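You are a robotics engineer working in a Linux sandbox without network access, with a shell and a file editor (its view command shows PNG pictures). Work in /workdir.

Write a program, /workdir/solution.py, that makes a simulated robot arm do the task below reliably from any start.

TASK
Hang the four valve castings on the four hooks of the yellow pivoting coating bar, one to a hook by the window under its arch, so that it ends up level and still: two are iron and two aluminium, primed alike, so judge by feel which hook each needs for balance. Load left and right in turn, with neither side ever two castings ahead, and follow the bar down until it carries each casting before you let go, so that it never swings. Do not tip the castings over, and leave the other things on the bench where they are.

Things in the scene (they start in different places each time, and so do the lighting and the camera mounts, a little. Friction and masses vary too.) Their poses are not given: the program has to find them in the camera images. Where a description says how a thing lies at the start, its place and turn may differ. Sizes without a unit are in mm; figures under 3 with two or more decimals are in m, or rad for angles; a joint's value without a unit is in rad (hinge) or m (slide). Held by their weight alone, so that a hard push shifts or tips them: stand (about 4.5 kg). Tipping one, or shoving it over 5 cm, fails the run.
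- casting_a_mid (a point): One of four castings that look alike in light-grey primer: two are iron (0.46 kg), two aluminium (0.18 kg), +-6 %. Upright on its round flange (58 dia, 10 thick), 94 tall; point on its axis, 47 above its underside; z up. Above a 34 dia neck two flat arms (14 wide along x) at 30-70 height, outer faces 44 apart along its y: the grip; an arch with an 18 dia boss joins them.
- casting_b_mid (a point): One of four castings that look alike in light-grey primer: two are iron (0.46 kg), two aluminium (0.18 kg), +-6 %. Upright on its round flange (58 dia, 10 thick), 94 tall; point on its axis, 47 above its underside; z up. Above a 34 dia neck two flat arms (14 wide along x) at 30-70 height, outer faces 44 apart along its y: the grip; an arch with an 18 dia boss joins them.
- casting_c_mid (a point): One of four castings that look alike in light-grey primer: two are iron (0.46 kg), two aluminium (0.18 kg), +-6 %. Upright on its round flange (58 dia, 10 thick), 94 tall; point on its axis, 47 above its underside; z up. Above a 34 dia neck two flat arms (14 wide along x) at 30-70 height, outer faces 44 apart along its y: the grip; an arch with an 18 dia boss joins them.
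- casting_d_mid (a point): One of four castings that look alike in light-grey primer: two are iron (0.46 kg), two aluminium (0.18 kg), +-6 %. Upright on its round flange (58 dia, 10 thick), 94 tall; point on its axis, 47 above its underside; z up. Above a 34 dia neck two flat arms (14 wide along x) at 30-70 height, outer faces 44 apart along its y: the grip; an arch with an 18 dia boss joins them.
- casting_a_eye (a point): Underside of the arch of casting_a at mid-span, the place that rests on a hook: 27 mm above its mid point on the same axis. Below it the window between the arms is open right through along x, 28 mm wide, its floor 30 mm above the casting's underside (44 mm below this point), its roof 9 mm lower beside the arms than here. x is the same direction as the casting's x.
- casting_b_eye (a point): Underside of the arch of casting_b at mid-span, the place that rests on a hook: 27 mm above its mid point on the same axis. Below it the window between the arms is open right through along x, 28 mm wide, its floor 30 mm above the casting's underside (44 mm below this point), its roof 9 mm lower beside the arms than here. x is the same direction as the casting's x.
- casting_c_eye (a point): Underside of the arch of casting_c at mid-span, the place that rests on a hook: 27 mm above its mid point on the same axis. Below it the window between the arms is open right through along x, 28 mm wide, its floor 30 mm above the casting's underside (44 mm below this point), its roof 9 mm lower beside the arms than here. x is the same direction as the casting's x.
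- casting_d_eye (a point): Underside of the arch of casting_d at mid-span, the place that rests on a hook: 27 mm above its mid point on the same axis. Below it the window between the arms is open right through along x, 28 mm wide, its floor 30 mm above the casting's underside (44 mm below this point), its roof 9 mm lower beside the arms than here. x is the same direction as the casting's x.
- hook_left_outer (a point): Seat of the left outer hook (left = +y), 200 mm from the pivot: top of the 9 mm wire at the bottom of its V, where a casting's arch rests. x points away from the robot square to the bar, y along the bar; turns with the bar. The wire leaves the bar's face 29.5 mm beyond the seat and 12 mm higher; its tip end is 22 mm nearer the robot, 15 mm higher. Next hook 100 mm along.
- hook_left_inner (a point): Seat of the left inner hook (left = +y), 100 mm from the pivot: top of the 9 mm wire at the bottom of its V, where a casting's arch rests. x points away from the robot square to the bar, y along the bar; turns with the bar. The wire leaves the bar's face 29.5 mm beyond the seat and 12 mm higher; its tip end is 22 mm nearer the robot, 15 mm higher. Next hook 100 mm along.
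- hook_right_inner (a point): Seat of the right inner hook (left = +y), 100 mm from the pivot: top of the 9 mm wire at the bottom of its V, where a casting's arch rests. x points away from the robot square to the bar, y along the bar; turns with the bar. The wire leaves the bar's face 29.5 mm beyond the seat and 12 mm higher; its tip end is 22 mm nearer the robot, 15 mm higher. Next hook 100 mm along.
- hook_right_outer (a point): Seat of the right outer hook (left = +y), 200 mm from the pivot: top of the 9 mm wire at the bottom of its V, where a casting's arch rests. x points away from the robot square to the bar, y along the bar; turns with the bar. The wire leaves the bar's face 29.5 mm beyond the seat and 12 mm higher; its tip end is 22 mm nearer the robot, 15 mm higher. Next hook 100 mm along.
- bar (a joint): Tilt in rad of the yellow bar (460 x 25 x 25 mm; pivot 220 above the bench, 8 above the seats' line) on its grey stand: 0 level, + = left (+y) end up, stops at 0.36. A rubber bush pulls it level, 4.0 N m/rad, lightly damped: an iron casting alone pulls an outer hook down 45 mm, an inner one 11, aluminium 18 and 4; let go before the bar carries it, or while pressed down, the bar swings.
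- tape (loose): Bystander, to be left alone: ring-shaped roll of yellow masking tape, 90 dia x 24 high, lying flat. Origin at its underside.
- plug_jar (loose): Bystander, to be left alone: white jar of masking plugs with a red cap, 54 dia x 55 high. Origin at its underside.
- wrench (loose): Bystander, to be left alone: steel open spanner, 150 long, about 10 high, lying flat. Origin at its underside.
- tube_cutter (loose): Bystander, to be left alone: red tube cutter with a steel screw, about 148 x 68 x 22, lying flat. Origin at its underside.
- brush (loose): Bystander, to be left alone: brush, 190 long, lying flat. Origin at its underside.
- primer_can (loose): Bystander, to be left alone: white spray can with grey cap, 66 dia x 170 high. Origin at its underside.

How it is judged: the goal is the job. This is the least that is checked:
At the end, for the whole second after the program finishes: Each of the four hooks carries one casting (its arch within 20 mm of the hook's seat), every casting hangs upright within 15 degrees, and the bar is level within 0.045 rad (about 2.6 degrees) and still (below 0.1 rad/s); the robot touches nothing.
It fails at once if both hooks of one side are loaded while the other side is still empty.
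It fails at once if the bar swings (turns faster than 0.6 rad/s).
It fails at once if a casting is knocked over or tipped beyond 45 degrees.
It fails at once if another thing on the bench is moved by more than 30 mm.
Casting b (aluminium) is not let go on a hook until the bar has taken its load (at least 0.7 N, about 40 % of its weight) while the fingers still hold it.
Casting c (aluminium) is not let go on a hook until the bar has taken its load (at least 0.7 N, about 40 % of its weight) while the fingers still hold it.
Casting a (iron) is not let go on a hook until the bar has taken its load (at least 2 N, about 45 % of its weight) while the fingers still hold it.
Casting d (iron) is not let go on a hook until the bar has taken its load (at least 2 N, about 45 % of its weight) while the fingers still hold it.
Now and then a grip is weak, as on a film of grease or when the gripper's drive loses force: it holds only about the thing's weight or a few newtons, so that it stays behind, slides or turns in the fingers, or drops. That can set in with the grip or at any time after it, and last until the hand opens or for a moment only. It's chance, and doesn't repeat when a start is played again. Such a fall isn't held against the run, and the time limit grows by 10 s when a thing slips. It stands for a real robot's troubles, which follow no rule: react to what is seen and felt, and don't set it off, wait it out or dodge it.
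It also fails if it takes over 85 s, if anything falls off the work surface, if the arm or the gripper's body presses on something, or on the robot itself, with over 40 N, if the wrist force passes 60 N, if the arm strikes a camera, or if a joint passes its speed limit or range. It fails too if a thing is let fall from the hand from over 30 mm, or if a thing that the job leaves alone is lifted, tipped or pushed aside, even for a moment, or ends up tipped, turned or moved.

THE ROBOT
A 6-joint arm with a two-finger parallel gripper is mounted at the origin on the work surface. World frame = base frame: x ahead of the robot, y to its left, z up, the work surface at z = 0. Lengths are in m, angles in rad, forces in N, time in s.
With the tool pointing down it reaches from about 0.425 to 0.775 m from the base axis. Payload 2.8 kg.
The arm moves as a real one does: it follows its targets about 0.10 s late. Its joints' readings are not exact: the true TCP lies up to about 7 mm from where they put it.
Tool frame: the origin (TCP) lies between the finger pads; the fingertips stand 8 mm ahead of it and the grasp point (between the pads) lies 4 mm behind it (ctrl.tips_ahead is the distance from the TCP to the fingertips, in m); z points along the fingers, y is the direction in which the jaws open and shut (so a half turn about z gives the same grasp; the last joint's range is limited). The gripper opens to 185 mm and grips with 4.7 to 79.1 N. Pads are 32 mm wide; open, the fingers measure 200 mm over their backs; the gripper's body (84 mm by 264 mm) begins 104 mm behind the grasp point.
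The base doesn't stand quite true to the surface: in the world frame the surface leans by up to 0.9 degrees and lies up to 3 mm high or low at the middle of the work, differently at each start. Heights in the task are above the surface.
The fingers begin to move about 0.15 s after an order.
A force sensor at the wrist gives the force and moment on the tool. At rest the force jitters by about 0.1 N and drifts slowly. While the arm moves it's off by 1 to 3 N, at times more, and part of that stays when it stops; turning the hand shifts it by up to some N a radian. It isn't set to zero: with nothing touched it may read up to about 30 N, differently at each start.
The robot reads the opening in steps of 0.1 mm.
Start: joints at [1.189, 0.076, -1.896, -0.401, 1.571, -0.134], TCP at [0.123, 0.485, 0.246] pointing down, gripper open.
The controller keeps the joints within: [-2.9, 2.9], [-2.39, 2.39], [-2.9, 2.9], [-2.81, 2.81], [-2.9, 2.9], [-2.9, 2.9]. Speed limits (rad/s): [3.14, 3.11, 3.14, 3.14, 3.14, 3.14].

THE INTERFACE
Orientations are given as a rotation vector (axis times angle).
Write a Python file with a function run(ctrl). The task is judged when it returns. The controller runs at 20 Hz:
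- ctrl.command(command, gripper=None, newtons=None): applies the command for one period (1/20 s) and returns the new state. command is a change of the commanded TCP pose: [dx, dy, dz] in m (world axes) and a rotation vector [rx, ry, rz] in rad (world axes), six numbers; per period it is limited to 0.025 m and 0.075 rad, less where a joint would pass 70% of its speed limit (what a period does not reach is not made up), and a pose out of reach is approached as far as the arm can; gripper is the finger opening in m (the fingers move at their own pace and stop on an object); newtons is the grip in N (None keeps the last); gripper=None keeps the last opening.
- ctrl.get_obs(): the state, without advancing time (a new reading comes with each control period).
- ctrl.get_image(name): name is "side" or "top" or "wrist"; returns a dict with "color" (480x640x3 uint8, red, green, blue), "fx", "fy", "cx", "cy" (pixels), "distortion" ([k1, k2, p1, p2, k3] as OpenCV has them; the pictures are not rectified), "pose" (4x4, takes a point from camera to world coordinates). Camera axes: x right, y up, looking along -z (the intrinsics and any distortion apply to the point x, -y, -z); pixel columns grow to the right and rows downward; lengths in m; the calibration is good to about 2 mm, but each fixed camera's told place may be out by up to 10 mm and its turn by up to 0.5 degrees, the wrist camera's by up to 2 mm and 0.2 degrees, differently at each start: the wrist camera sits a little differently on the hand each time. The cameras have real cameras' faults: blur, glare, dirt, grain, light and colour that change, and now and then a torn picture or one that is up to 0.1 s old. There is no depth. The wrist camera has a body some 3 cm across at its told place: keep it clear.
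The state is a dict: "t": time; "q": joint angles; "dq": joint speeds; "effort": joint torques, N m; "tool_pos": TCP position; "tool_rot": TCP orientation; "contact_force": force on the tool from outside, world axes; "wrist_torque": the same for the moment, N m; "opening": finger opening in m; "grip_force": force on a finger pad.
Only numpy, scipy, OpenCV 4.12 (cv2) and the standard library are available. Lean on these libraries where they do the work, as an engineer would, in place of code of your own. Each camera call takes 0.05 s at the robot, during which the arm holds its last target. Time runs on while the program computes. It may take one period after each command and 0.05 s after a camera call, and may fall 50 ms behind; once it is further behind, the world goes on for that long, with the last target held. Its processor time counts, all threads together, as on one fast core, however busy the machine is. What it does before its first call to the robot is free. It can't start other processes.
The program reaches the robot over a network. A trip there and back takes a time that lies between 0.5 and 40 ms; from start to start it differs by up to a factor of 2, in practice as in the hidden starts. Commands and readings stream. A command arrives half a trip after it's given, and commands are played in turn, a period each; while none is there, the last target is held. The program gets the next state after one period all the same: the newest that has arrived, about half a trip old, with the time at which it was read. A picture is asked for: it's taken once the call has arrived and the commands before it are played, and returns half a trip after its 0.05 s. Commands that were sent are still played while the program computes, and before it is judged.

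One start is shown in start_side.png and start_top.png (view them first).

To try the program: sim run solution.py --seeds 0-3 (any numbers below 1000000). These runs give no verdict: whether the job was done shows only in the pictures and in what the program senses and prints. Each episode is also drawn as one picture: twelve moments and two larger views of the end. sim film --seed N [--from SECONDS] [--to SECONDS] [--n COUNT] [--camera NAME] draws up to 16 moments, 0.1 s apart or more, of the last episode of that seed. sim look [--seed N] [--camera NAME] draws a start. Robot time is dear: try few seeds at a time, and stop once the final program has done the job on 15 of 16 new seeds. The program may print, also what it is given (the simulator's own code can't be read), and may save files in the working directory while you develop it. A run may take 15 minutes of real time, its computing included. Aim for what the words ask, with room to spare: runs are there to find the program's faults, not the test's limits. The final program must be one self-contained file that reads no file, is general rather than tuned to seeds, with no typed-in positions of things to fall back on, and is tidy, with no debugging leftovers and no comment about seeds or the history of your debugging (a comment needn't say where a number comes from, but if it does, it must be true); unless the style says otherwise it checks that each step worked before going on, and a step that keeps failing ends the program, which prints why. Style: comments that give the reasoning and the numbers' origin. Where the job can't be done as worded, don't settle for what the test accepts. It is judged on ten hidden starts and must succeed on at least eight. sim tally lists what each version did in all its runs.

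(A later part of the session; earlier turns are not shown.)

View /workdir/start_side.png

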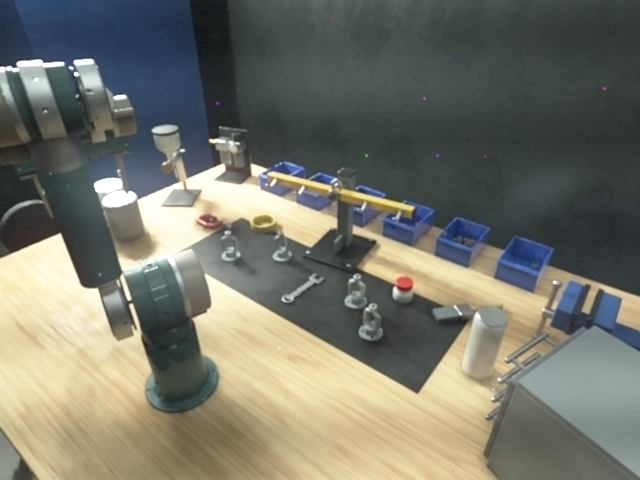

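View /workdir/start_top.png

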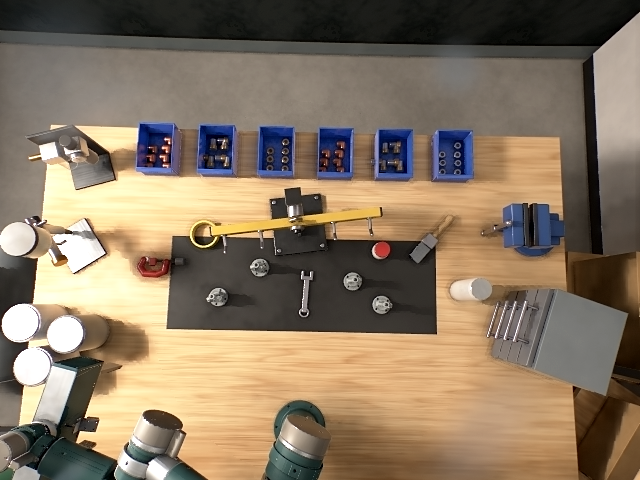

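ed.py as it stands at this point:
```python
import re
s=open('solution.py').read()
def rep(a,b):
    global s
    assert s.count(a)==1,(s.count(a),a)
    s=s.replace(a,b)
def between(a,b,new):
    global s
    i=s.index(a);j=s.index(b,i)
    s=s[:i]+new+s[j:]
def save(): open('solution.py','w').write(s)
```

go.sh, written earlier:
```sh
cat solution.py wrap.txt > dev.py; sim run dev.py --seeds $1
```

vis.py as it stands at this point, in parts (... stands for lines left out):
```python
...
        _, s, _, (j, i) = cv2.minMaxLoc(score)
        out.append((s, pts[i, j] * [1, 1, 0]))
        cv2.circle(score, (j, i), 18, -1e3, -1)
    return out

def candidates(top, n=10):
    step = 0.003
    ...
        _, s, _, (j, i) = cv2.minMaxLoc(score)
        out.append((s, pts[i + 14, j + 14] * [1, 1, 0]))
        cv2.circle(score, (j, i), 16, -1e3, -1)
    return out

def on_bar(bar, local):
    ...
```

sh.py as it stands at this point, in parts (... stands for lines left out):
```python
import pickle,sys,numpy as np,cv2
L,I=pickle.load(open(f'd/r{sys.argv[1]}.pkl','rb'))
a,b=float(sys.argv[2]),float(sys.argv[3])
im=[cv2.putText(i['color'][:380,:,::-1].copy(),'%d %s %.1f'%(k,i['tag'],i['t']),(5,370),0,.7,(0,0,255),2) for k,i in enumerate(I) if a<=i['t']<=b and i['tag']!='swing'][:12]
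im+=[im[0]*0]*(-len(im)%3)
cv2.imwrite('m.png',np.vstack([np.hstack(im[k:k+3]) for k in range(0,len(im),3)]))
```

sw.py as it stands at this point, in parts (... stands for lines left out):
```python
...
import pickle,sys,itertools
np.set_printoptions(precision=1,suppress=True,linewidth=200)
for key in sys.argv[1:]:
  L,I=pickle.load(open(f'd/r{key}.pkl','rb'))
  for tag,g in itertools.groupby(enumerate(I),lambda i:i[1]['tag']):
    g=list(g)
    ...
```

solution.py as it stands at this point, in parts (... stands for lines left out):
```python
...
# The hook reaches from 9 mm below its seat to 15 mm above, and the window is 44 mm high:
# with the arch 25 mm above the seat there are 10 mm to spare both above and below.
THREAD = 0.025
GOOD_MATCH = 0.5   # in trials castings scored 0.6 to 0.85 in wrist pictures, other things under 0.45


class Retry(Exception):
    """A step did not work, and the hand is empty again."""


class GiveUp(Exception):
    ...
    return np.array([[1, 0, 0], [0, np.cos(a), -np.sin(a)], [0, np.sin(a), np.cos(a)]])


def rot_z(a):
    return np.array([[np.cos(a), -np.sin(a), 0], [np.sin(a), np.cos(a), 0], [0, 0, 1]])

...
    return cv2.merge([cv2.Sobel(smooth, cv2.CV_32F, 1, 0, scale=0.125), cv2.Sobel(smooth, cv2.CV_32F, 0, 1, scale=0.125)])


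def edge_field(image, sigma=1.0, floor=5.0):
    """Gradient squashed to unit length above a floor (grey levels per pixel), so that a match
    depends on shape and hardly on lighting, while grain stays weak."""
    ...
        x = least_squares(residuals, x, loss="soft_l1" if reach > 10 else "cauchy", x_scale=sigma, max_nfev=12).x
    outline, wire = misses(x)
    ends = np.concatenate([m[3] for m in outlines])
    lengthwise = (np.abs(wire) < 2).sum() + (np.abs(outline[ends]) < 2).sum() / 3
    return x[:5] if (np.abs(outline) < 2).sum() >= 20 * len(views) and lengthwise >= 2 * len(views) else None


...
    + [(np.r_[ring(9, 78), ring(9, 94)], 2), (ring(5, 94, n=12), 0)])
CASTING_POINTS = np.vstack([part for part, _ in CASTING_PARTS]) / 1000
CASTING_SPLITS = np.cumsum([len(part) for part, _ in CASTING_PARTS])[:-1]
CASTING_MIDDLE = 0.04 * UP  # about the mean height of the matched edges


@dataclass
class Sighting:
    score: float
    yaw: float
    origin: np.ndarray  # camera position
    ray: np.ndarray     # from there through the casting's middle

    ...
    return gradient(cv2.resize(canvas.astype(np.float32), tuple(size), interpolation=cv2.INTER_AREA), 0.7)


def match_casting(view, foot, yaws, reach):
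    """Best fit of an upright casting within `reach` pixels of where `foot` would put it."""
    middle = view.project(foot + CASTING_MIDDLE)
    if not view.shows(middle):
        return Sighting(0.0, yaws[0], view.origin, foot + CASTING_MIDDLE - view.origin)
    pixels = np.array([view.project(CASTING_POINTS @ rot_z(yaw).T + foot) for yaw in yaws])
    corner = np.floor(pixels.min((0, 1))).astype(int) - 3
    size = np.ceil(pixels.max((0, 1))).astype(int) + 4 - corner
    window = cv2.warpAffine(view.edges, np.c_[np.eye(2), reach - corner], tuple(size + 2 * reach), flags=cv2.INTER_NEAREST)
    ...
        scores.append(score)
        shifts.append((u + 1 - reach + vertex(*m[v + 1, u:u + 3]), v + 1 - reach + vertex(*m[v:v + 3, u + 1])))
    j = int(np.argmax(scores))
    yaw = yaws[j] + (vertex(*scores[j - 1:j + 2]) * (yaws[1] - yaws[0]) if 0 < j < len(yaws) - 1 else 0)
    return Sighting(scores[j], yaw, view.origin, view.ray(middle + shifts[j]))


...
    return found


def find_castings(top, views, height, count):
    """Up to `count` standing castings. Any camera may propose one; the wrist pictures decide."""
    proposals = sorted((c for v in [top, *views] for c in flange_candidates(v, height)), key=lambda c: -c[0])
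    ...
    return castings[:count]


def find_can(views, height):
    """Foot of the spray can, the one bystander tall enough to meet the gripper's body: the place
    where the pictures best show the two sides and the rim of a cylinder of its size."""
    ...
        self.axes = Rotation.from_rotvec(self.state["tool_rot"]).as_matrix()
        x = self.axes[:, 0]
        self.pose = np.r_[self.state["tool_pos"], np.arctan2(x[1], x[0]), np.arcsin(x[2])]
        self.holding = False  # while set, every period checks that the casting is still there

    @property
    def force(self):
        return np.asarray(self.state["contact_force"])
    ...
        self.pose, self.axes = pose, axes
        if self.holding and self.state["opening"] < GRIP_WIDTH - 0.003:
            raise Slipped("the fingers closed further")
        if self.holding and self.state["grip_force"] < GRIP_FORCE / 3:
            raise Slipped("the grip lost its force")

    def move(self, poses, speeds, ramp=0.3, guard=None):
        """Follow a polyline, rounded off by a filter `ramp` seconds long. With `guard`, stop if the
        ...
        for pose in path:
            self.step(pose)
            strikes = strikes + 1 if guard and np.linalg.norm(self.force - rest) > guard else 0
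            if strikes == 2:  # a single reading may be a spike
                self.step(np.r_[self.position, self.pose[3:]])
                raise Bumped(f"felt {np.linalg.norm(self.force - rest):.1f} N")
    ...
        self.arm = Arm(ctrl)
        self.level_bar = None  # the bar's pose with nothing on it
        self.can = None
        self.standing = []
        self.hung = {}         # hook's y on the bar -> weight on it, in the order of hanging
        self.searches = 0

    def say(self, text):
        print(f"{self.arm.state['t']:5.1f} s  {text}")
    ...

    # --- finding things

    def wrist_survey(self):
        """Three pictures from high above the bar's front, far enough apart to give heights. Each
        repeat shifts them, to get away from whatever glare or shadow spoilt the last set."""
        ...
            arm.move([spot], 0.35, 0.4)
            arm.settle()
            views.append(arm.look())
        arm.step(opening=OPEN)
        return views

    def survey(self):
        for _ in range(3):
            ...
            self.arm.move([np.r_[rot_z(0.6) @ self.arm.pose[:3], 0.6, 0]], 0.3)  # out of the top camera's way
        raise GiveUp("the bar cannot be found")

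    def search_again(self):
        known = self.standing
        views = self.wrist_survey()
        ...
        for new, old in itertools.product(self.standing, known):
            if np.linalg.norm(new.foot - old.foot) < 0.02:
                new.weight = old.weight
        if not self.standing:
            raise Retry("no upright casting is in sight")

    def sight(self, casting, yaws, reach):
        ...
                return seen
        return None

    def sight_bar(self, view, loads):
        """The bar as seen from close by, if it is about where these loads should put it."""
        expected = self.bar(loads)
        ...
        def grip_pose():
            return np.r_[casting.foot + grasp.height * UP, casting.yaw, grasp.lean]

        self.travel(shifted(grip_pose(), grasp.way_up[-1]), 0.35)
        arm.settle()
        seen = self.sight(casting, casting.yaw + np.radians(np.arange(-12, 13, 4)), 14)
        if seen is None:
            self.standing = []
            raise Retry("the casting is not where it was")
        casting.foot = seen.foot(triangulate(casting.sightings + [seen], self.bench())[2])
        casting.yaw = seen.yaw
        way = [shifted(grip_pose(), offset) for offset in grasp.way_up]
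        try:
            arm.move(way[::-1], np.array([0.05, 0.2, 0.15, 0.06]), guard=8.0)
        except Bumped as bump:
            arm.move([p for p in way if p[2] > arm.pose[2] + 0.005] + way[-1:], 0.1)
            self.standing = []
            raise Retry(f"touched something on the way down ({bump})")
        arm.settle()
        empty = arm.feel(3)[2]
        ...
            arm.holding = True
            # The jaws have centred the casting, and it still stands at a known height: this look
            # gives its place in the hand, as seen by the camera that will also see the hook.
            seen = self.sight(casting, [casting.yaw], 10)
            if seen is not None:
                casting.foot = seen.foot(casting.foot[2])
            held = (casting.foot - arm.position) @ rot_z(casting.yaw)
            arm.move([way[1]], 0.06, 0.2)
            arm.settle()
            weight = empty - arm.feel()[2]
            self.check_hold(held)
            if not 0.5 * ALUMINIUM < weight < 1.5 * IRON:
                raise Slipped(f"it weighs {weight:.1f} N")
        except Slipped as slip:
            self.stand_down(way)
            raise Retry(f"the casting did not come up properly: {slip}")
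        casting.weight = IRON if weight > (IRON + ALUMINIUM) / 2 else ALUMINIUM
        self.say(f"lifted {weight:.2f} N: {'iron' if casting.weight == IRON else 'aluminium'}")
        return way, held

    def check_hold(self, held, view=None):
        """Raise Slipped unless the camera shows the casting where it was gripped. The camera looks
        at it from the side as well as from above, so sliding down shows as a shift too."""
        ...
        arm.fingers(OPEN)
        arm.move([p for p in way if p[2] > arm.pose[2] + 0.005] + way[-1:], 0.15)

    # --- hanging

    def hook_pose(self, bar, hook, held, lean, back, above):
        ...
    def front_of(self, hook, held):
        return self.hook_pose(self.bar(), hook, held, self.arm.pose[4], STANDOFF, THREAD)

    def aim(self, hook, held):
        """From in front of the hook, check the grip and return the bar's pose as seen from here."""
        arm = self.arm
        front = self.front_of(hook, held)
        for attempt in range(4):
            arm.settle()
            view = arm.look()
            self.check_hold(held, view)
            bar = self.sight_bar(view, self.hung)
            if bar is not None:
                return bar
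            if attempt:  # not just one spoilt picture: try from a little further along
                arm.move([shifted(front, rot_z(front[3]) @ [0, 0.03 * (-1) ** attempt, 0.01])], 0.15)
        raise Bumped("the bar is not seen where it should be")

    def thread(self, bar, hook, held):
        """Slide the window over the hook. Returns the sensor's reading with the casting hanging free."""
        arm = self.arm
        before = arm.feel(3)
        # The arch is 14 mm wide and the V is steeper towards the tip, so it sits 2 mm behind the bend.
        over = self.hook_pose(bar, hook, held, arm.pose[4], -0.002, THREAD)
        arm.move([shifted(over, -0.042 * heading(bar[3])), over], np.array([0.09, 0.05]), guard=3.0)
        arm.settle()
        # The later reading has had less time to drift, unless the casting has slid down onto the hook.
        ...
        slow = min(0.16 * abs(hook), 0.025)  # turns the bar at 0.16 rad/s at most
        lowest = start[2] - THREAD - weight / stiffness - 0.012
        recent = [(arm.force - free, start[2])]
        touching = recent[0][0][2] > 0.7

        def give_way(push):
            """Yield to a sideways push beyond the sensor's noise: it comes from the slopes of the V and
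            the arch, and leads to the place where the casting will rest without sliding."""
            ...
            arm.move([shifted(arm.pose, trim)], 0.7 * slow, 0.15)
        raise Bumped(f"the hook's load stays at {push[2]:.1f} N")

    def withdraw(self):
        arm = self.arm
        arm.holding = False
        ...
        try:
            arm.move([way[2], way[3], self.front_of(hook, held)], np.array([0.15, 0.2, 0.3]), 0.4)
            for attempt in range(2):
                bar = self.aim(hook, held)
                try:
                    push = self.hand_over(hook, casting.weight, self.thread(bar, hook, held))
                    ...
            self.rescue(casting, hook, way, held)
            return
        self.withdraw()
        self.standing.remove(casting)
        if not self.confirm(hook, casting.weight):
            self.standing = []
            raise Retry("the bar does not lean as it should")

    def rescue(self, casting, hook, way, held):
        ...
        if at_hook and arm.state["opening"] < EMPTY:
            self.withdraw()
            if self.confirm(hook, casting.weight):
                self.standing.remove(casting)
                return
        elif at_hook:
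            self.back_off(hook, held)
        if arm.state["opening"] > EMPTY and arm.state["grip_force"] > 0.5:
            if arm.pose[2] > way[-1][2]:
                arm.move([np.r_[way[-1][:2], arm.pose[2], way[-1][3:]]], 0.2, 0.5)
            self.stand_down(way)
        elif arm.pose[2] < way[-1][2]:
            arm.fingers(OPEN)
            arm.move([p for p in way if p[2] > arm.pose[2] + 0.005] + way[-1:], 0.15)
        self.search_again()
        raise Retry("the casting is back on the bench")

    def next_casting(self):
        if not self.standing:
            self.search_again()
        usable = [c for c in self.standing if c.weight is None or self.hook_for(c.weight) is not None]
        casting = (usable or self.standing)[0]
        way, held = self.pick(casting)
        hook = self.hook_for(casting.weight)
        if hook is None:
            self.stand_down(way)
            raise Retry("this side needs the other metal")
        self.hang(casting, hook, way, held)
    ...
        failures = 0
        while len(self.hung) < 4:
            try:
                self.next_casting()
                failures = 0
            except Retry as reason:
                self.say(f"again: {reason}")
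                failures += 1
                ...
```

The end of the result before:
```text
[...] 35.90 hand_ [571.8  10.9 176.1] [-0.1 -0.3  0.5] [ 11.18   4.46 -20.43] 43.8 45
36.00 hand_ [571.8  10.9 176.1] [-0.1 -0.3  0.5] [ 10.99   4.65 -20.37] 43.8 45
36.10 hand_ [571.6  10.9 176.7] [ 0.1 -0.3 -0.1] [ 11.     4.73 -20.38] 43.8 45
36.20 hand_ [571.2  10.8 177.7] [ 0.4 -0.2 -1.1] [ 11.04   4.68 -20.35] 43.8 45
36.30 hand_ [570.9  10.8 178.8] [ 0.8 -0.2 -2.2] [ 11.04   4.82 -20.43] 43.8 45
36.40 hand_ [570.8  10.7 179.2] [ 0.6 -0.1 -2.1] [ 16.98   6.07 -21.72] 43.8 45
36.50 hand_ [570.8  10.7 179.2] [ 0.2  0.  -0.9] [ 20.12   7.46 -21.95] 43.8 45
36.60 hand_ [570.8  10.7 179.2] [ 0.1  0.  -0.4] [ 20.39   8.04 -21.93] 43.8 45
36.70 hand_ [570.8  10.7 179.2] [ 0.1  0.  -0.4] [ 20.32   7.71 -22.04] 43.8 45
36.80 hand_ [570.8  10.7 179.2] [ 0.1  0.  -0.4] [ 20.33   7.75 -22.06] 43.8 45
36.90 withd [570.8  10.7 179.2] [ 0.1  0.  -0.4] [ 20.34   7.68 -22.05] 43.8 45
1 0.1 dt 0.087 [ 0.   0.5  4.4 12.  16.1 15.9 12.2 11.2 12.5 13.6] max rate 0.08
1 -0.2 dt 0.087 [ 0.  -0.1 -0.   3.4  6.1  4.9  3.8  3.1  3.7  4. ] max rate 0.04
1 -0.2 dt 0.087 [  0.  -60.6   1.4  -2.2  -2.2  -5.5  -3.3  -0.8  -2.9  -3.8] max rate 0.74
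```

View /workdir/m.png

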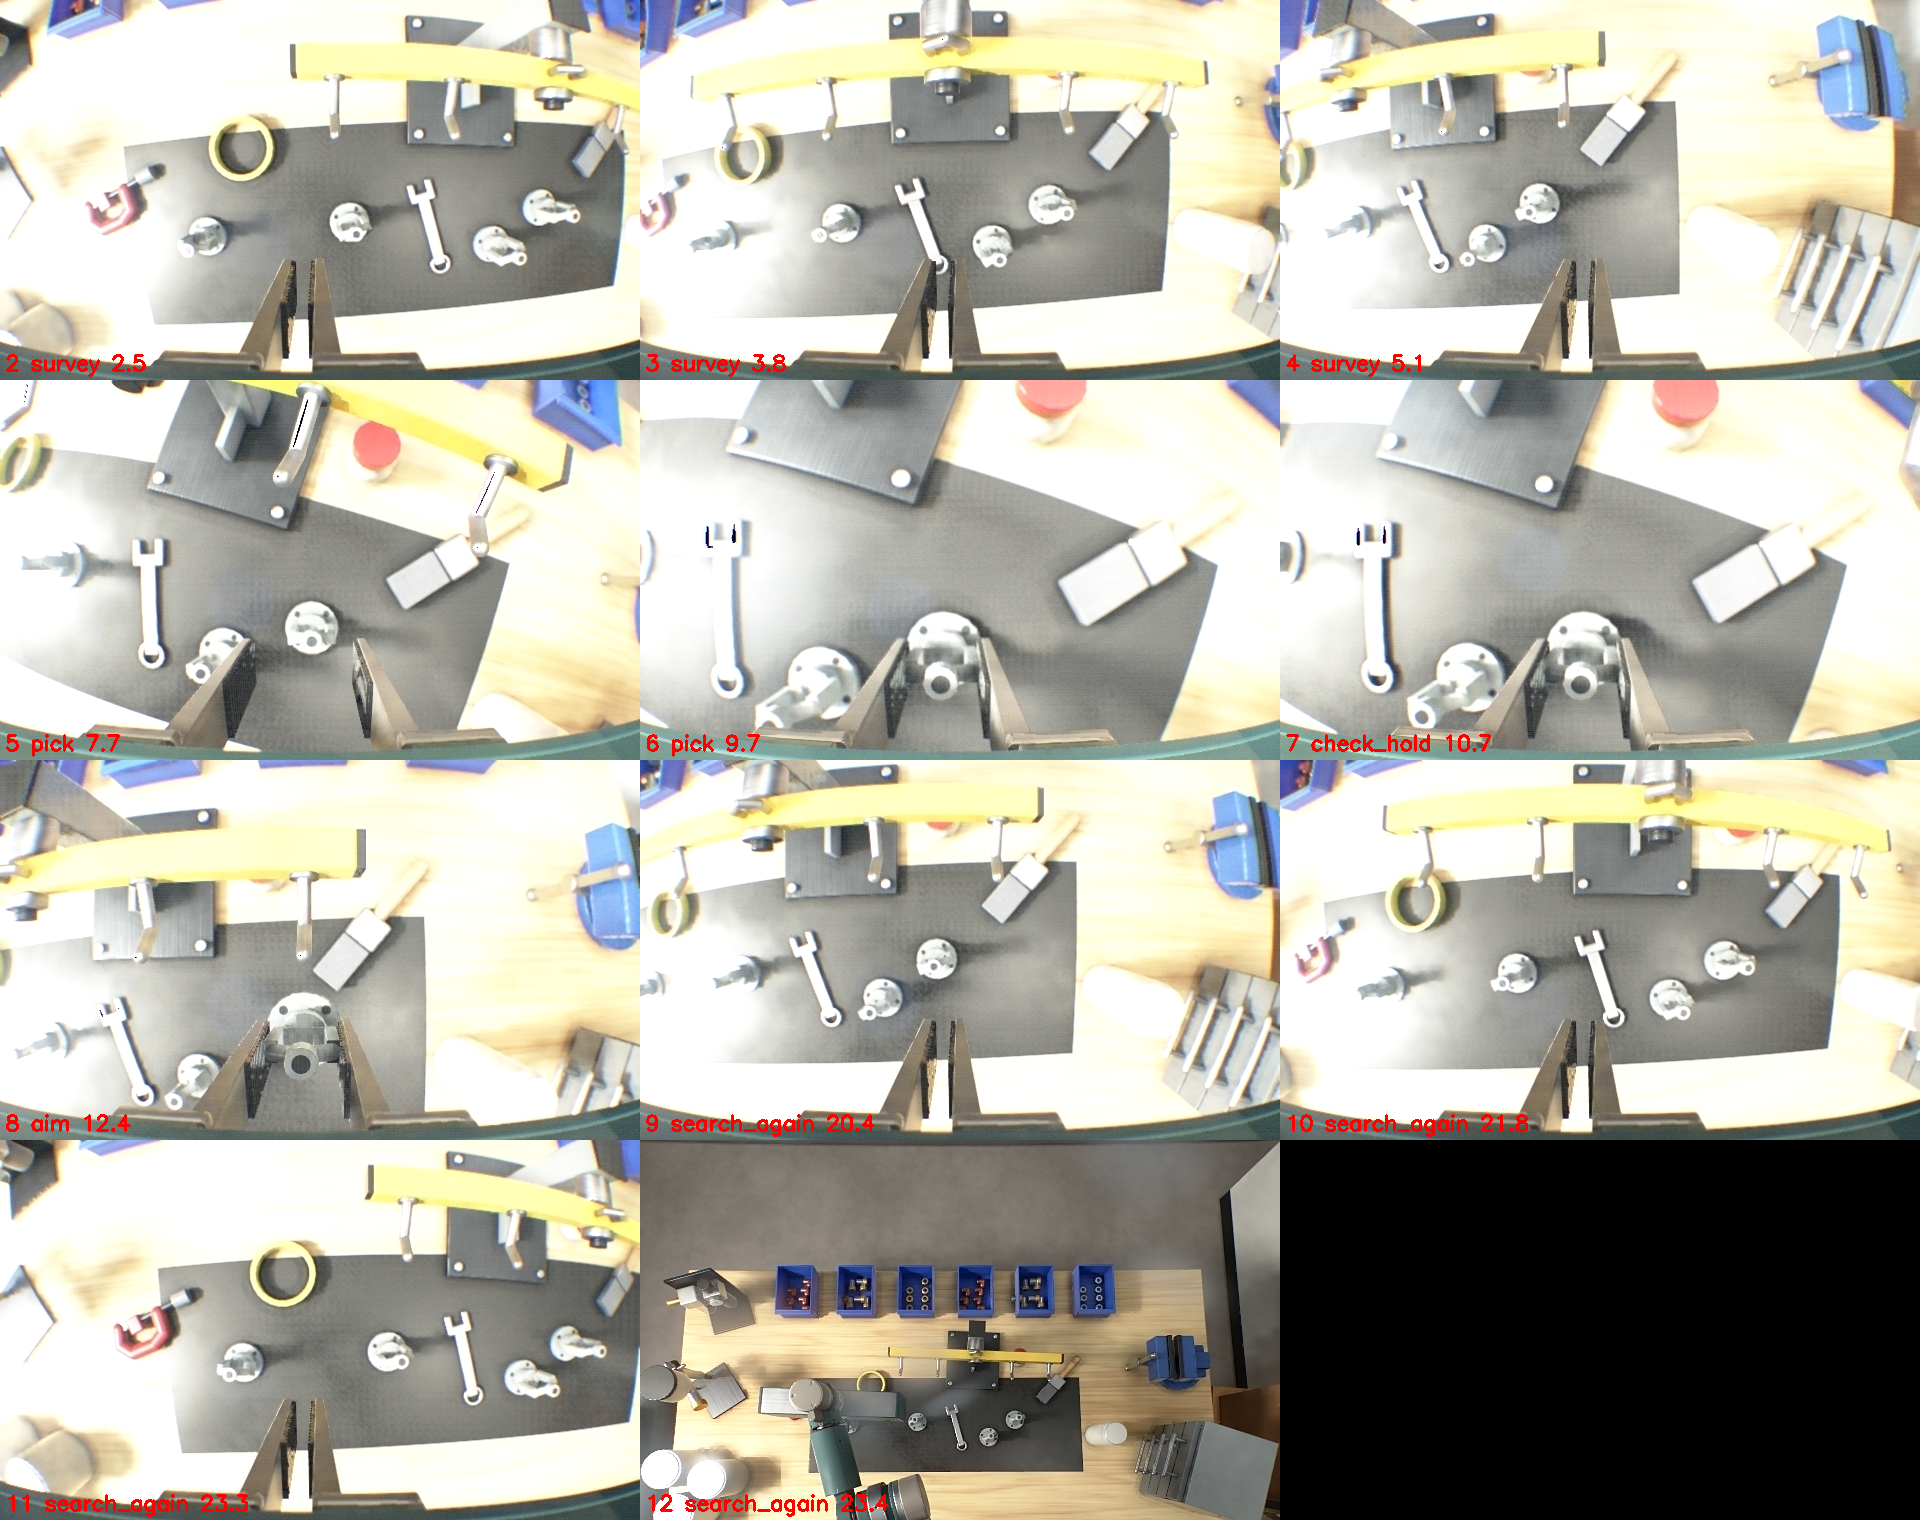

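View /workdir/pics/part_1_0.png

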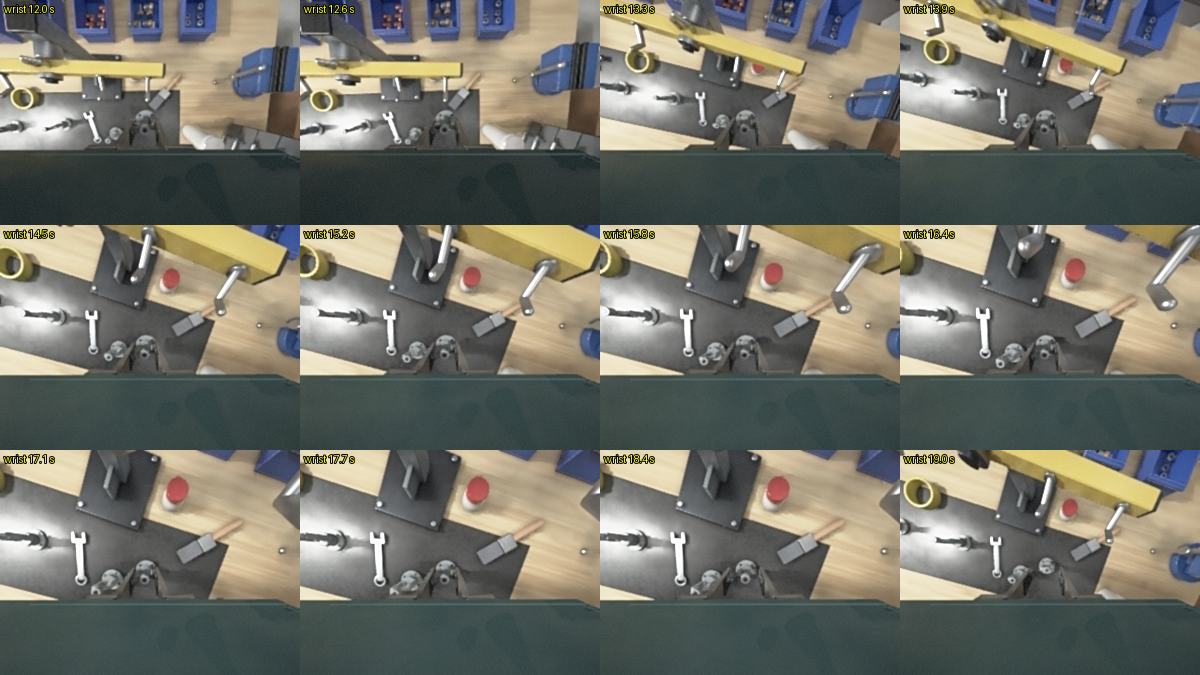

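```bash
cd /workdir; cat > t7.py <<'E'
import solution as S
from solution import *
import pickle
np.set_printoptions(precision=2,suppress=True,linewidth=200)
L,I=pickle.load(open('d/r1.pkl','rb'))
def dbl(g,w):
    x,y=g[...,0],g[...,1];m=np.hypot(x,y)+1e-6
    return np.dstack([w*x,w*y,(1-w)*(x*x-y*y)/m,(1-w)*2*x*y/m])
P={'c1':(.393,-.132),'c2':(.447,-.219),'c3':(.441,.091),'c4':(.436,.305),'jar':(.62,-.235),'can':(.4,-.467),'tape':(.55,.24),'brush':(.55,-.32),'wrench':(.39,-.05),'cutter':(.49,.45),'stand':(.56,-.03)}
for w,fl in((1,5),(.5,5),(.3,5),(.3,3),(.5,3),(0,3)):
    S.correlate=lambda e,t:cv2.matchTemplate(dbl(e,w),dbl(t,.5)*2,cv2.TM_CCORR)/np.hypot(t[...,0],t[...,1]).sum()
    V=[View(I[k],1) for k in (2,3,4,9,10,11)]
    for v in V:v.edges=edge_field(v.grey,1.,fl)
    print(w,fl)
    for n,p in P.items(): print('  ',n,np.array([match_casting(v,np.r_[p,0],np.radians(np.arange(-90,90,10)),16).score for v in V]))
E
python3 t7.py
```

```text
1 5
   c1 [0.82 0.75 0.66 0.77 0.79 0.83]
   c2 [0.82 0.77 0.78 0.82 0.79 0.81]
   c3 [0.84 0.61 0.19 0.22 0.78 0.83]
   c4 [0.45 0.18 0.   0.   0.19 0.74]
   jar [0.29 0.29 0.31 0.22 0.25 0.29]
   can [0.   0.18 0.15 0.16 0.21 0.  ]
   tape [0.31 0.31 0.   0.23 0.29 0.3 ]
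   brush [0.17 0.25 0.2  0.32 0.27 0.22]
   wrench [0.24 0.25 0.2  0.21 0.26 0.23]
   cutter [0.22 0.   0.   0.   0.2  0.27]
   stand [0.27 0.19 0.23 0.2  0.19 0.17]
0.5 5
   c1 [0.79 0.73 0.64 0.75 0.78 0.81]
   c2 [0.78 0.74 0.73 0.76 0.76 0.78]
   c3 [0.81 0.56 0.15 0.18 0.73 0.8 ]
   c4 [0.45 0.14 0.   0.   0.15 0.7 ]
   jar [0.22 0.27 0.24 0.17 0.2  0.21]
   can [0.   0.17 0.13 0.15 0.18 0.  ]
   tape [0.31 0.25 0.   0.16 0.22 0.28]
   brush [0.18 0.19 0.2  0.26 0.18 0.18]
   wrench [0.15 0.16 0.14 0.13 0.21 0.16]
   cutter [0.23 0.   0.   0.   0.19 0.2 ]
   stand [0.16 0.11 0.19 0.13 0.11 0.16]
0.3 5
   c1 [0.78 0.73 0.63 0.74 0.78 0.81]
   c2 [0.77 0.73 0.71 0.74 0.75 0.76]
   c3 [0.8  0.54 0.13 0.17 0.71 0.78]
   c4 [0.46 0.13 0.   0.   0.13 0.68]
   jar [0.22 0.27 0.22 0.17 0.2  0.2 ]
   can [0.   0.16 0.13 0.15 0.17 0.  ]
   tape [0.31 0.25 0.   0.15 0.24 0.29]
   brush [0.19 0.18 0.2  0.23 0.17 0.18]
   wrench [0.12 0.14 0.12 0.12 0.19 0.14]
   cutter [0.26 0.   0.   0.   0.2  0.27]
   stand [0.16 0.12 0.19 0.13 0.12 0.16]
0.3 3
   c1 [0.8  0.75 0.65 0.76 0.8  0.82]
   c2 [0.79 0.76 0.73 0.76 0.77 0.78]
   c3 [0.82 0.58 0.14 0.19 0.74 0.8 ]
   c4 [0.5  0.14 0.   0.   0.14 0.71]
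   jar [0.24 0.31 0.23 0.18 0.22 0.22]
   can [0.   0.17 0.16 0.17 0.18 0.  ]
   tape [0.34 0.27 0.   0.16 0.25 0.32]
   brush [0.2  0.19 0.21 0.24 0.18 0.19]
   wrench [0.13 0.14 0.11 0.12 0.19 0.15]
   cutter [0.27 0.   0.   0.   0.22 0.28]
   stand [0.19 0.14 0.21 0.15 0.13 0.18]
0.5 3
   c1 [0.81 0.75 0.66 0.77 0.81 0.83]
   c2 [0.81 0.77 0.75 0.78 0.78 0.8 ]
   c3 [0.83 0.6  0.16 0.2  0.76 0.82]
   c4 [0.5  0.15 0.   0.   0.16 0.72]
   jar [0.25 0.3  0.25 0.18 0.22 0.22]
   can [0.   0.18 0.16 0.17 0.19 0.  ]
   tape [0.34 0.27 0.   0.17 0.24 0.31]
   brush [0.2  0.2  0.21 0.27 0.18 0.2 ]
   wrench [0.17 0.16 0.14 0.14 0.2  0.18]
   cutter [0.24 0.   0.   0.   0.2  0.21]
   stand [0.18 0.13 0.22 0.15 0.12 0.18]
0 3
   c1 [0.78 0.74 0.64 0.74 0.8  0.81]
   c2 [0.77 0.74 0.69 0.72 0.75 0.76]
   c3 [0.8  0.56 0.28 0.32 0.71 0.78]
   c4 [0.5  0.31 0.   0.   0.28 0.69]
   jar [0.3  0.32 0.25 0.18 0.25 0.32]
   can [0.   0.16 0.16 0.17 0.19 0.  ]
   tape [0.41 0.34 0.   0.28 0.34 0.38]
   brush [0.21 0.22 0.23 0.28 0.26 0.19]
   wrench [0.14 0.15 0.12 0.1  0.22 0.13]
   cutter [0.32 0.   0.   0.   0.28 0.39]
   stand [0.31 0.28 0.21 0.22 0.22 0.21]
```

```bash
cd /workdir; cat > e2.py <<'E'
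import ed
from ed import rep,between,save
rep("GOOD_MATCH = 0.5   # in trials castings scored 0.6 to 0.85 in wrist pictures, other things under 0.45",
    "GOOD_MATCH = 0.43  # in wrist pictures castings scored 0.5 to 0.85 unless in glare, other things under 0.35")
rep("sigma=1.0, floor=5.0","sigma=1.0, floor=4.0")
rep('''def rot_z(a):''','''def rot_y(a):
    return np.array([[np.cos(a), 0, np.sin(a)], [0, 1, 0], [-np.sin(a), 0, np.cos(a)]])


def rot_z(a):''')
rep("lengthwise >= 2 * len(views)","lengthwise >= (2 if len(hooks) else 1) * len(views)") if 0 else None
rep("(np.abs(outline[ends]) < 2).sum() / 3","(np.abs(outline[ends]) < 2).sum() / 2")
rep('''    score: float
    yaw: float
''','''    score: float
    angle: float
''')
between('def match_casting(','    corner = np.floor','''def match_casting(view, foot, angles, reach, turned=rot_z):
    """Best fit of a casting within `reach` pixels of where `foot` would put it, turned about its
    middle by one of the angles (upright at that yaw, unless `turned` says otherwise)."""
    middle = view.project(foot + CASTING_MIDDLE)
    if not view.shows(middle):
        return Sighting(0.0, angles[0], view.origin, foot + CASTING_MIDDLE - view.origin)
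    pixels = np.array([view.project((CASTING_POINTS - CASTING_MIDDLE) @ turned(a).T + foot + CASTING_MIDDLE) for a in angles])
''')
rep('''    yaw = yaws[j] + (vertex(*scores[j - 1:j + 2]) * (yaws[1] - yaws[0]) if 0 < j < len(yaws) - 1 else 0)
    return Sighting(scores[j], yaw,''','''    angle = angles[j] + (vertex(*scores[j - 1:j + 2]) * (angles[1] - angles[0]) if 0 < j < len(angles) - 1 else 0)
    return Sighting(scores[j], angle,''')
between('def find_castings(','def find_can(','''def find_castings(views, height, known, others=()):
    """Standing castings that are not among the known ones, best first. The `others` cameras may
    propose places, but only the wrist pictures in `views` decide."""
    proposals = sorted((c for v in [*views, *others] for c in flange_candidates(v, height)), key=lambda c: -c[0])
    tried, found = [c.foot for c in known], []
    for roundness, foot in proposals:
        if roundness < 0.45 or any(np.linalg.norm(foot - other) < 0.035 for other in tried):
            continue
        tried.append(foot)
        seen = sorted((match_casting(v, foot, ANY_YAW, 16) for v in views), key=lambda s: -s.score)
        agree = [s for s in seen if s.score > GOOD_MATCH and np.linalg.norm(s.foot(height) - seen[0].foot(height)) < 0.015]
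        if agree:
            found.append(Casting(triangulate(agree, height), agree[0].angle, agree))
    castings = list(known)
    for casting in sorted(found, key=lambda c: -sum(s.score for s in c.sightings[:2])):
        if all(np.linalg.norm(casting.foot - other.foot) > 0.05 for other in castings):  # flanges are 58 mm wide
            castings.append(casting)
    return castings[len(known):]


''')
rep('''CASTING_MIDDLE = 0.04 * UP  # about the mean height of the matched edges
''','''CASTING_MIDDLE = 0.04 * UP  # about the mean height of the matched edges
ANY_YAW = np.radians(np.arange(-90, 90, 10))  # a half turn gives the same shape
''')
rep('''        self.holding = False  # while set, every period checks that the casting is still there
''','''        self.holding = False  # while set, every period checks that the casting is still there
        self.weak_periods = 0
''')
rep('''        if self.holding and self.state["grip_force"] < GRIP_FORCE / 3:
            raise Slipped("the grip lost its force")
''','''        # What a brief dip in grip did is judged by the camera before the casting goes on a hook.
        self.weak_periods = self.weak_periods + 1 if self.holding and self.state["grip_force"] < GRIP_FORCE / 3 else 0
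        if self.weak_periods > 5:
            raise Slipped("the grip has lost its force")
''')
rep('''            if strikes == 2:  # a single reading may be a spike''','''            if strikes == 2 or strikes and np.linalg.norm(self.force - rest) > 2 * guard:  # one small one may be a spike''')
rep('''        self.searches = 0
''','')
between('    def wrist_survey(','    def sight_bar(','''    def overlook(self, y, back=0.17):
        """A wrist picture from high in front of the bar, y to the left of the robot's centre line."""
        arm, bar = self.arm, self.level_bar
        arm.step(opening=EMPTY)  # nearly shut, the fingers hide least
        arm.move([np.r_[on_bar(bar, (-back, y - bar[1], 0.08)), bar[3], 0]], 0.35, 0.4)
        arm.settle()
        return arm.look()

    def survey(self):
        for _ in range(3):
            top, side = self.arm.look("top"), self.arm.look("side")
            self.level_bar = find_bar(top)
            if self.level_bar is None:
                continue
            # Far apart, to give heights and because the mat's glare hides a casting from some angles.
            views = [self.overlook(y) for y in (0.27, 0.02, -0.23)]
            # The top camera may be 2 cm out; the bench's height and lean are known much better.
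            fitted = fit_bar(views, self.level_bar, [0.02, 0.02, 0.005, 0.05, 0.012], HOOKS, (24, 12, 6, 4))
            if fitted is not None:
                self.level_bar = fitted
                self.can = find_can([top, side, *views], self.bench())
                self.standing = find_castings(views, self.bench(), [], [top])[:4]
                self.say(f"found the bar and {len(self.standing)} castings")
                return
            self.arm.move([np.r_[rot_z(1.2) @ self.arm.pose[:3], 0.6, 0]], 0.3)  # out of the top camera's way
        raise GiveUp("the bar cannot be found")

    def search(self):
        """Look for a casting that is not accounted for: from here first, then from along the bench."""
        here = self.arm.pose[1]
        for y in [None] + sorted((0.36, 0.14, -0.1, -0.33), key=lambda y: abs(y - here)):
            view = self.arm.look() if y is None else self.overlook(y, 0.21)
            found = find_castings([view], self.bench(), self.standing)[:4 - len(self.hung) - len(self.standing)]
            if found:
                self.standing += found
                return
        raise Retry("no upright casting is in sight")

    def sight(self, casting, yaws, reach):
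        """A fresh look at a casting, taken again if the picture is spoilt."""
        for _ in range(3):
            seen = match_casting(self.arm.look(), casting.foot, yaws, reach)
            if seen.score > GOOD_MATCH:
                return seen
        return None

''')
rep('''        self.travel(shifted(grip_pose(), grasp.way_up[-1]), 0.35)
''','''        arm.step(opening=OPEN)
        self.travel(shifted(grip_pose(), grasp.way_up[-1]), 0.35)
''')
rep('''            self.standing = []
            raise Retry("the casting is not where it was")''','''            self.standing.remove(casting)
            raise Retry("the casting is not where it was")''')
rep('''        casting.foot = seen.foot(triangulate(casting.sightings + [seen], self.bench())[2])
        casting.yaw = seen.yaw
''','''        # Earlier sightings give the height; they are used once, as the casting may be moved afterwards.
        height = triangulate(casting.sightings + [seen], self.bench())[2] if casting.sightings else casting.foot[2]
        casting.foot, casting.yaw, casting.sightings = seen.foot(height), seen.angle, []
''')
rep('''            self.standing = []
            raise Retry(f"touched''','''            raise Retry(f"touched''')
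rep('''            seen = self.sight(casting, [casting.yaw], 10)
            if seen is not None:
                casting.foot = seen.foot(casting.foot[2])
''','''            seen = match_casting(arm.look(), casting.foot, [casting.yaw], 10)
            if seen.score > IN_HAND_MATCH:
                casting.foot = seen.foot(casting.foot[2])
''')
rep('''

class Retry''','''IN_HAND_MATCH = 0.25  # the fingers hide about half of a held casting's outline


class Retry''')
rep('''            self.check_hold(held)
            if not 0.5 * ALUMINIUM < weight < 1.5 * IRON:
                raise Slipped(f"it weighs {weight:.1f} N")
        except Slipped as slip:
            self.stand_down(way)
''','''            if self.slide(held) > 0.003:
                raise Slipped("it stayed behind")
            if min(abs(weight - IRON), abs(weight - ALUMINIUM)) > 1.0:  # the two are 2.7 N apart
                raise Slipped(f"{weight:.1f} N is neither iron nor aluminium")
        except Slipped as slip:
            self.stand_down(way, LIFT)
''')
between('    def check_hold(','    # --- hanging','''    def slide(self, held, view=None):
        """How far the casting has slid down from `held`. The camera looks at it from the front as well
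        as from above, so a slide shows as a shift, of about 1 pixel to 2 mm."""
        arm = self.arm
        foot, yaw = arm.position + rot_z(arm.pose[3]) @ held, arm.pose[3]
        for _ in range(3):
            view, drop = view or arm.look(), 0.0
            for reach in (20, 4):
                seen = match_casting(view, foot - drop * UP, np.radians(np.arange(-10, 11, 5)), reach,
                                     lambda a: rot_z(yaw) @ rot_y(a))
                line = np.c_[seen.ray, UP]
                nearest = np.linalg.lstsq(line, foot + CASTING_MIDDLE - seen.origin, rcond=None)[0]
                drop, aside = nearest[1], np.linalg.norm(seen.origin + line @ nearest - foot - CASTING_MIDDLE)
                if abs(drop) > 0.06:
                    break
            if seen.score > IN_HAND_MATCH and abs(seen.angle) < np.radians(7) and aside < 0.002 and -0.004 < drop < 0.06:
                return drop
            view = None
        raise Slipped("it is no longer seen upright between the fingers")

    def stand_down(self, way, slack):
        """Take the casting back down the way it came, open once it stands, and leave upwards. It may
        hang up to `slack` lower in the fingers than it did, so that stretch goes slowly, by feel."""
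        arm = self.arm
        arm.holding = False
        near = np.array([np.interp(way[0][2] + slack + 0.006, np.array(way)[:, 2], p) for p in np.transpose(way)])
        if arm.pose[2] > near[2]:
            arm.move([p for p in way[::-1] if near[2] < p[2] < arm.pose[2]] + [near], 0.15)
            arm.settle()
        if arm.state["opening"] > EMPTY:
            try:
                arm.move([p for p in way[::-1] if p[2] < arm.pose[2]] + way[:1], 0.02, 0.2, guard=IRON - 1.0)
            except Bumped:
                pass  # it stands
            arm.settle()
        arm.fingers(OPEN)
        arm.move([p for p in way if p[2] > arm.pose[2] + 0.005] + way[-1:], 0.2)

''')
between('    def aim(','    def thread(','''    def aim(self, hook, held):
        """From in front of the hook: the bar's pose as seen from here, and the casting's place in the
        hand. A short slide that has stopped is allowed for, if 18 mm of the arms stay on the pads."""
        arm = self.arm
        front = self.front_of(hook, held)
        for attempt in range(4):
            arm.settle()
            view = arm.look()
            drop = self.slide(held, view)
            if drop > 0.0025:
                self.say(f"the casting has slid {drop * 1000:.0f} mm")
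                held = held - drop * UP
                if held[2] < -0.060 and drop > 0.004 or self.slide(held) > 0.002:
                    raise Slipped("it has slid too far, or is sliding still")
            bar = self.sight_bar(view, self.hung)
            if bar is not None:
                return bar, held
            if attempt:  # not just one spoilt picture: try from a little further along
                arm.move([shifted(front, rot_z(front[3]) @ [0, 0.03 * (-1) ** attempt, 0.01])], 0.15)
        raise Bumped("the bar is not seen where it should be")

''')
between('        def give_way(push)','    def withdraw(','''        # The seat moves on an arc, some 1.5 mm inwards over the whole sag.
        sag = weight / stiffness
        inwards = np.diff([on_bar(self.bar(loads), (SEAT_X, hook, SEAT_Z))
                           for loads in (self.hung, {**self.hung, hook: weight})], axis=0)[0] * [1, 1, 0] / sag
        speed = 0.0
        while True:
            sunk = start[2] - arm.pose[2]
            # Brisk while the gap is surely open; speed changes are eased, as they shake the sensor.
            speed += np.clip((0.035 if sunk < 0.009 and not touching else slow) - speed, -0.005, 0.008)
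            push, height = np.mean([force for force, _ in recent], 0), np.mean([z for _, z in recent])
            carrying = (touching or sunk > 0.014) and push[2] > 0.25 * weight
            # The arm trails its target: count the load that the travel still to come will add.
            if carrying and push[2] + stiffness * (height - arm.pose[2]) > weight:
                break
            if arm.pose[2] < lowest:
                raise Bumped("the hook took no load")
            motion = speed * PERIOD * (inwards * (touching or sunk > THREAD - 0.007) - UP)
            if carrying:
                # A sideways push comes from the slopes of the V or the arch. Yielding to it leads to where
                # the casting rests without sliding; gently, because the bottom of the V is stiff.
                motion[:2] += np.clip(0.00025 * (push[:2] - np.clip(push[:2], -0.3, 0.3)), -0.0002, 0.0002)
            arm.step(shifted(arm.pose, motion))
            recent = recent[-3:] + [(arm.force - free, arm.position[2] - droop)]
        # 0.014 rad of misfit rings at about 0.2 rad/s, a third of what counts as a swing.
        tolerance = 0.014 * BUSH / abs(hook)
        for _ in range(6):
            arm.settle()
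            push = arm.feel() - free
            if abs(push[2] - weight) < tolerance:
                return push
            arm.move([shifted(arm.pose, np.clip(0.8 * (push[2] - weight) / stiffness, -0.006, 0.006) * UP)], 0.7 * slow, 0.15)
        raise Bumped(f"the hook's load stays at {push[2]:.1f} N")

''')
rep("        touching = recent[0][0][2] > 0.7\n\n","        touching = recent[0][0][2] > 0.7\n")
rep("bar = self.aim(hook, held)","bar, held = self.aim(hook, held)")
rep('''            self.standing = []
            raise Retry("the bar does not lean''','''            raise Retry("the bar does not lean''')
between('        if arm.state["opening"] > EMPTY and arm.state["grip_force"] > 0.5:','    def next_casting','''        if arm.state["opening"] > EMPTY and abs(arm.state["opening"] - OPEN) > 0.005:
            if arm.pose[2] > way[-1][2]:
                arm.move([np.r_[way[-1][:2], arm.pose[2], way[-1][3:]]], 0.2, 0.5)
            self.stand_down(way, 0.035 if arm.state["opening"] > GRIP_WIDTH - 0.003 else 0.06)
            raise Retry("the casting is back on the bench")
        if arm.pose[2] < way[-1][2] - 0.005 and not at_hook:
            arm.fingers(OPEN)
            arm.move([p for p in way if p[2] > arm.pose[2] + 0.005] + way[-1:], 0.2)
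        self.standing.remove(casting)
        self.search()
        self.standing.insert(0, self.standing.pop())
        raise Retry("the casting was dropped")

''')
between('        if not self.standing:\n            self.search_again()','        way, held = self.pick','''        usable = [c for c in self.standing if c.weight is None or self.hook_for(c.weight) is not None]
        if not usable and len(self.standing) + len(self.hung) < 4:
            self.search()
            return
        casting = (usable or self.standing)[0]
''')
rep('''            self.stand_down(way)
            raise Retry("this side''','''            self.stand_down(way, 0.0)
            raise Retry("this side''')
rep('''                self.next_casting()
                failures = 0
''','''                done = len(self.hung)
                self.next_casting()
                failures *= done == len(self.hung)
''')
save()
s=open('wrap.txt').read()
s=s.replace('check_hold','slide').replace('search_again','search')
s=s.replace("            return out\n","            if name=='slide' and abs(out)>.0012: print('     slide %.1f'%(out*1e3))\n            return out\n")
s=s.replace("        _pk.dump(","        r.job.say('end')\n        for i in r.ims: i['color']=cv2.imencode('.png',i['color'][:380] if i['name']=='wrist' else i['color'],[cv2.IMWRITE_PNG_COMPRESSION,1])[1] if i['tag']=='survey' else cv2.imencode('.jpg',i['color'],[cv2.IMWRITE_JPEG_QUALITY,97,cv2.IMWRITE_JPEG_SAMPLING_FACTOR,cv2.IMWRITE_JPEG_SAMPLING_FACTOR_444])[1]\n        _pk.dump(").replace("i['color'][:380] if i['name']=='wrist' else i['color']","i['color']")
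open('wrap.txt','w').write(s)
E
python3 e2.py
cat > ld.py <<'E'
import pickle,cv2
def load(key):
    L,I=pickle.load(open(f'd/r{key}.pkl','rb'))
    for i in I:
        if i['color'].ndim<3: i['color']=cv2.imdecode(i['color'],1)
    return L,I
E
sed -i -E "s/L,I=pickle.load\(open\(f'd\/r\{([a-z.]+(\[1\])?)\}.pkl','rb'\)\)/L,I=__import__('ld').load(\1)/" lg.py sh.py sw.py; grep -n "load(" lg.py sh.py sw.py; sh go.sh 1-2
```

```text
lg.py:3:L,I=__import__('ld').load(sys.argv[1])
sh.py:2:L,I=__import__('ld').load(sys.argv[1])
sw.py:5:  L,I=__import__('ld').load(key)
seed 1: ran (38.78 s, 1.03 s of it while the program computed)
  peaks (forces smoothed over 0.04 s; joint_speed as a share of its limit): {'wrist_N': 3.17, 'joint_speed': 0.31}
  printed:
      4.9 s  found the bar and 4 castings
          [0.651 0.029 0.215 0.134 0.004] can [ 0.467 -0.537 -0.005] [([434, 321, -1], -8, [0.79, 0.76]), ([487, -123, 0], 1, [0.78, 0.76, 0.74]), ([470, 114, 1], 0, [0.78, 0.73, 0.71]), ([348, -342, 2], -17, [0.76, 0.72, 0.46])]
         slide 3.9
     13.1 s  again: the casting did not come up properly: it stayed behind
         slide 4.0
     19.2 s  again: the casting did not come up properly: it stayed behind
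         slide 4.2
     25.3 s  again: the casting did not come up properly: it stayed behind
         slide 4.1
     31.3 s  again: the casting did not come up properly: it stayed behind
         slide 4.3
     37.4 s  again: the casting did not come up properly: it stayed behind
     37.4 s  stopped with 0 of 4 hung: the casting did not come up properly: it stayed behind
    key 353008
     37.4 s  end
seed 2: ran (58.62 s, 1.14 s of it while the program computed)
  peaks (forces smoothed over 0.04 s; joint_speed as a share of its limit): {'wrist_N': 6.12, 'joint_speed': 0.69}
  printed:
      5.7 s  found the bar and 4 castings
          [ 0.584 -0.069  0.215 -0.157  0.012] can [ 0.467 -0.46  -0.005] [([393, -271, -3], 2, [0.79, 0.79]), ([460, 100, -1], -37, [0.77, 0.76]), ([438, -150, 0], -37, [0.76, 0.75, 0.75]), ([373, 257, -1], -17, [0.78, 0.56])]
     10.9 s  lifted 1.97 N: aluminium
         held [  0.    0.9 -49.3] lean 14 yaw -36 foot [ 440.6 -148.9    0. ]
         bar [-0.3 -0.2 -1.7  3.4 -2.4]
         push [-1.18  0.04  1.76] moved [ -0.2  -1.2 -35.8]
     17.1 s  the hook carries 1.76 N
         bar [-1.2  0.1 -1.8  4.4 -3.6]
     18.9 s  hung on the hook at +200 mm; bar at -0.092 rad
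     23.9 s  lifted 1.76 N: aluminium
         held [  0.6   0.7 -49.3] lean 7 yaw 4 foot [ 394.7 -271.1   -3.5]
         bar [-0.5  0.8 -0.1 -3.2  3.7]
         push [ 0.81 -0.39  1.51] moved [  0.6   0.1 -34.5]
     29.4 s  the hook carries 1.51 N
         bar [-0.1  0.8 -0.  -4.5  2.5]
     31.2 s  hung on the hook at -200 mm; bar at +0.003 rad
     35.9 s  lifted 4.65 N: iron
         held [  0.6   0.9 -49.2] lean 7 yaw -36 foot [462.3 101.3  -0.9]
         bar [ 0.1 -0.4 -0.8 -3.5 -4.9]
         push [-1.45 -0.78  4.51] moved [ -0.6  -0.3 -31.4]
     41.9 s  the hook carries 4.51 N
         bar [ 1.5  0.9 -3.2 -0.5  0.4]
     43.8 s  hung on the hook at +100 mm; bar at -0.112 rad
     48.2 s  lifted 4.17 N: iron
         held [  0.2   0.8 -49.2] lean 0 yaw -18 foot [375.  256.3  -0.1]
         slide 1.3
         bar [-0.2  0.6 -0.7  1.9  5.6]
         push [-1.34  0.78  4.35] moved [ -0.3   0.5 -32.2]
     55.1 s  the hook carries 4.35 N
         bar [-1.2 -1.9 -0.3  9.  11.6]
     57.0 s  hung on the hook at -100 mm; bar at +0.012 rad
    key 348380
     57.0 s  end
seed 1 drawn, picture: /workdir/pics/film_7_1.png
seed 2 drawn, picture: /workdir/pics/film_7_2.png
2 run
```

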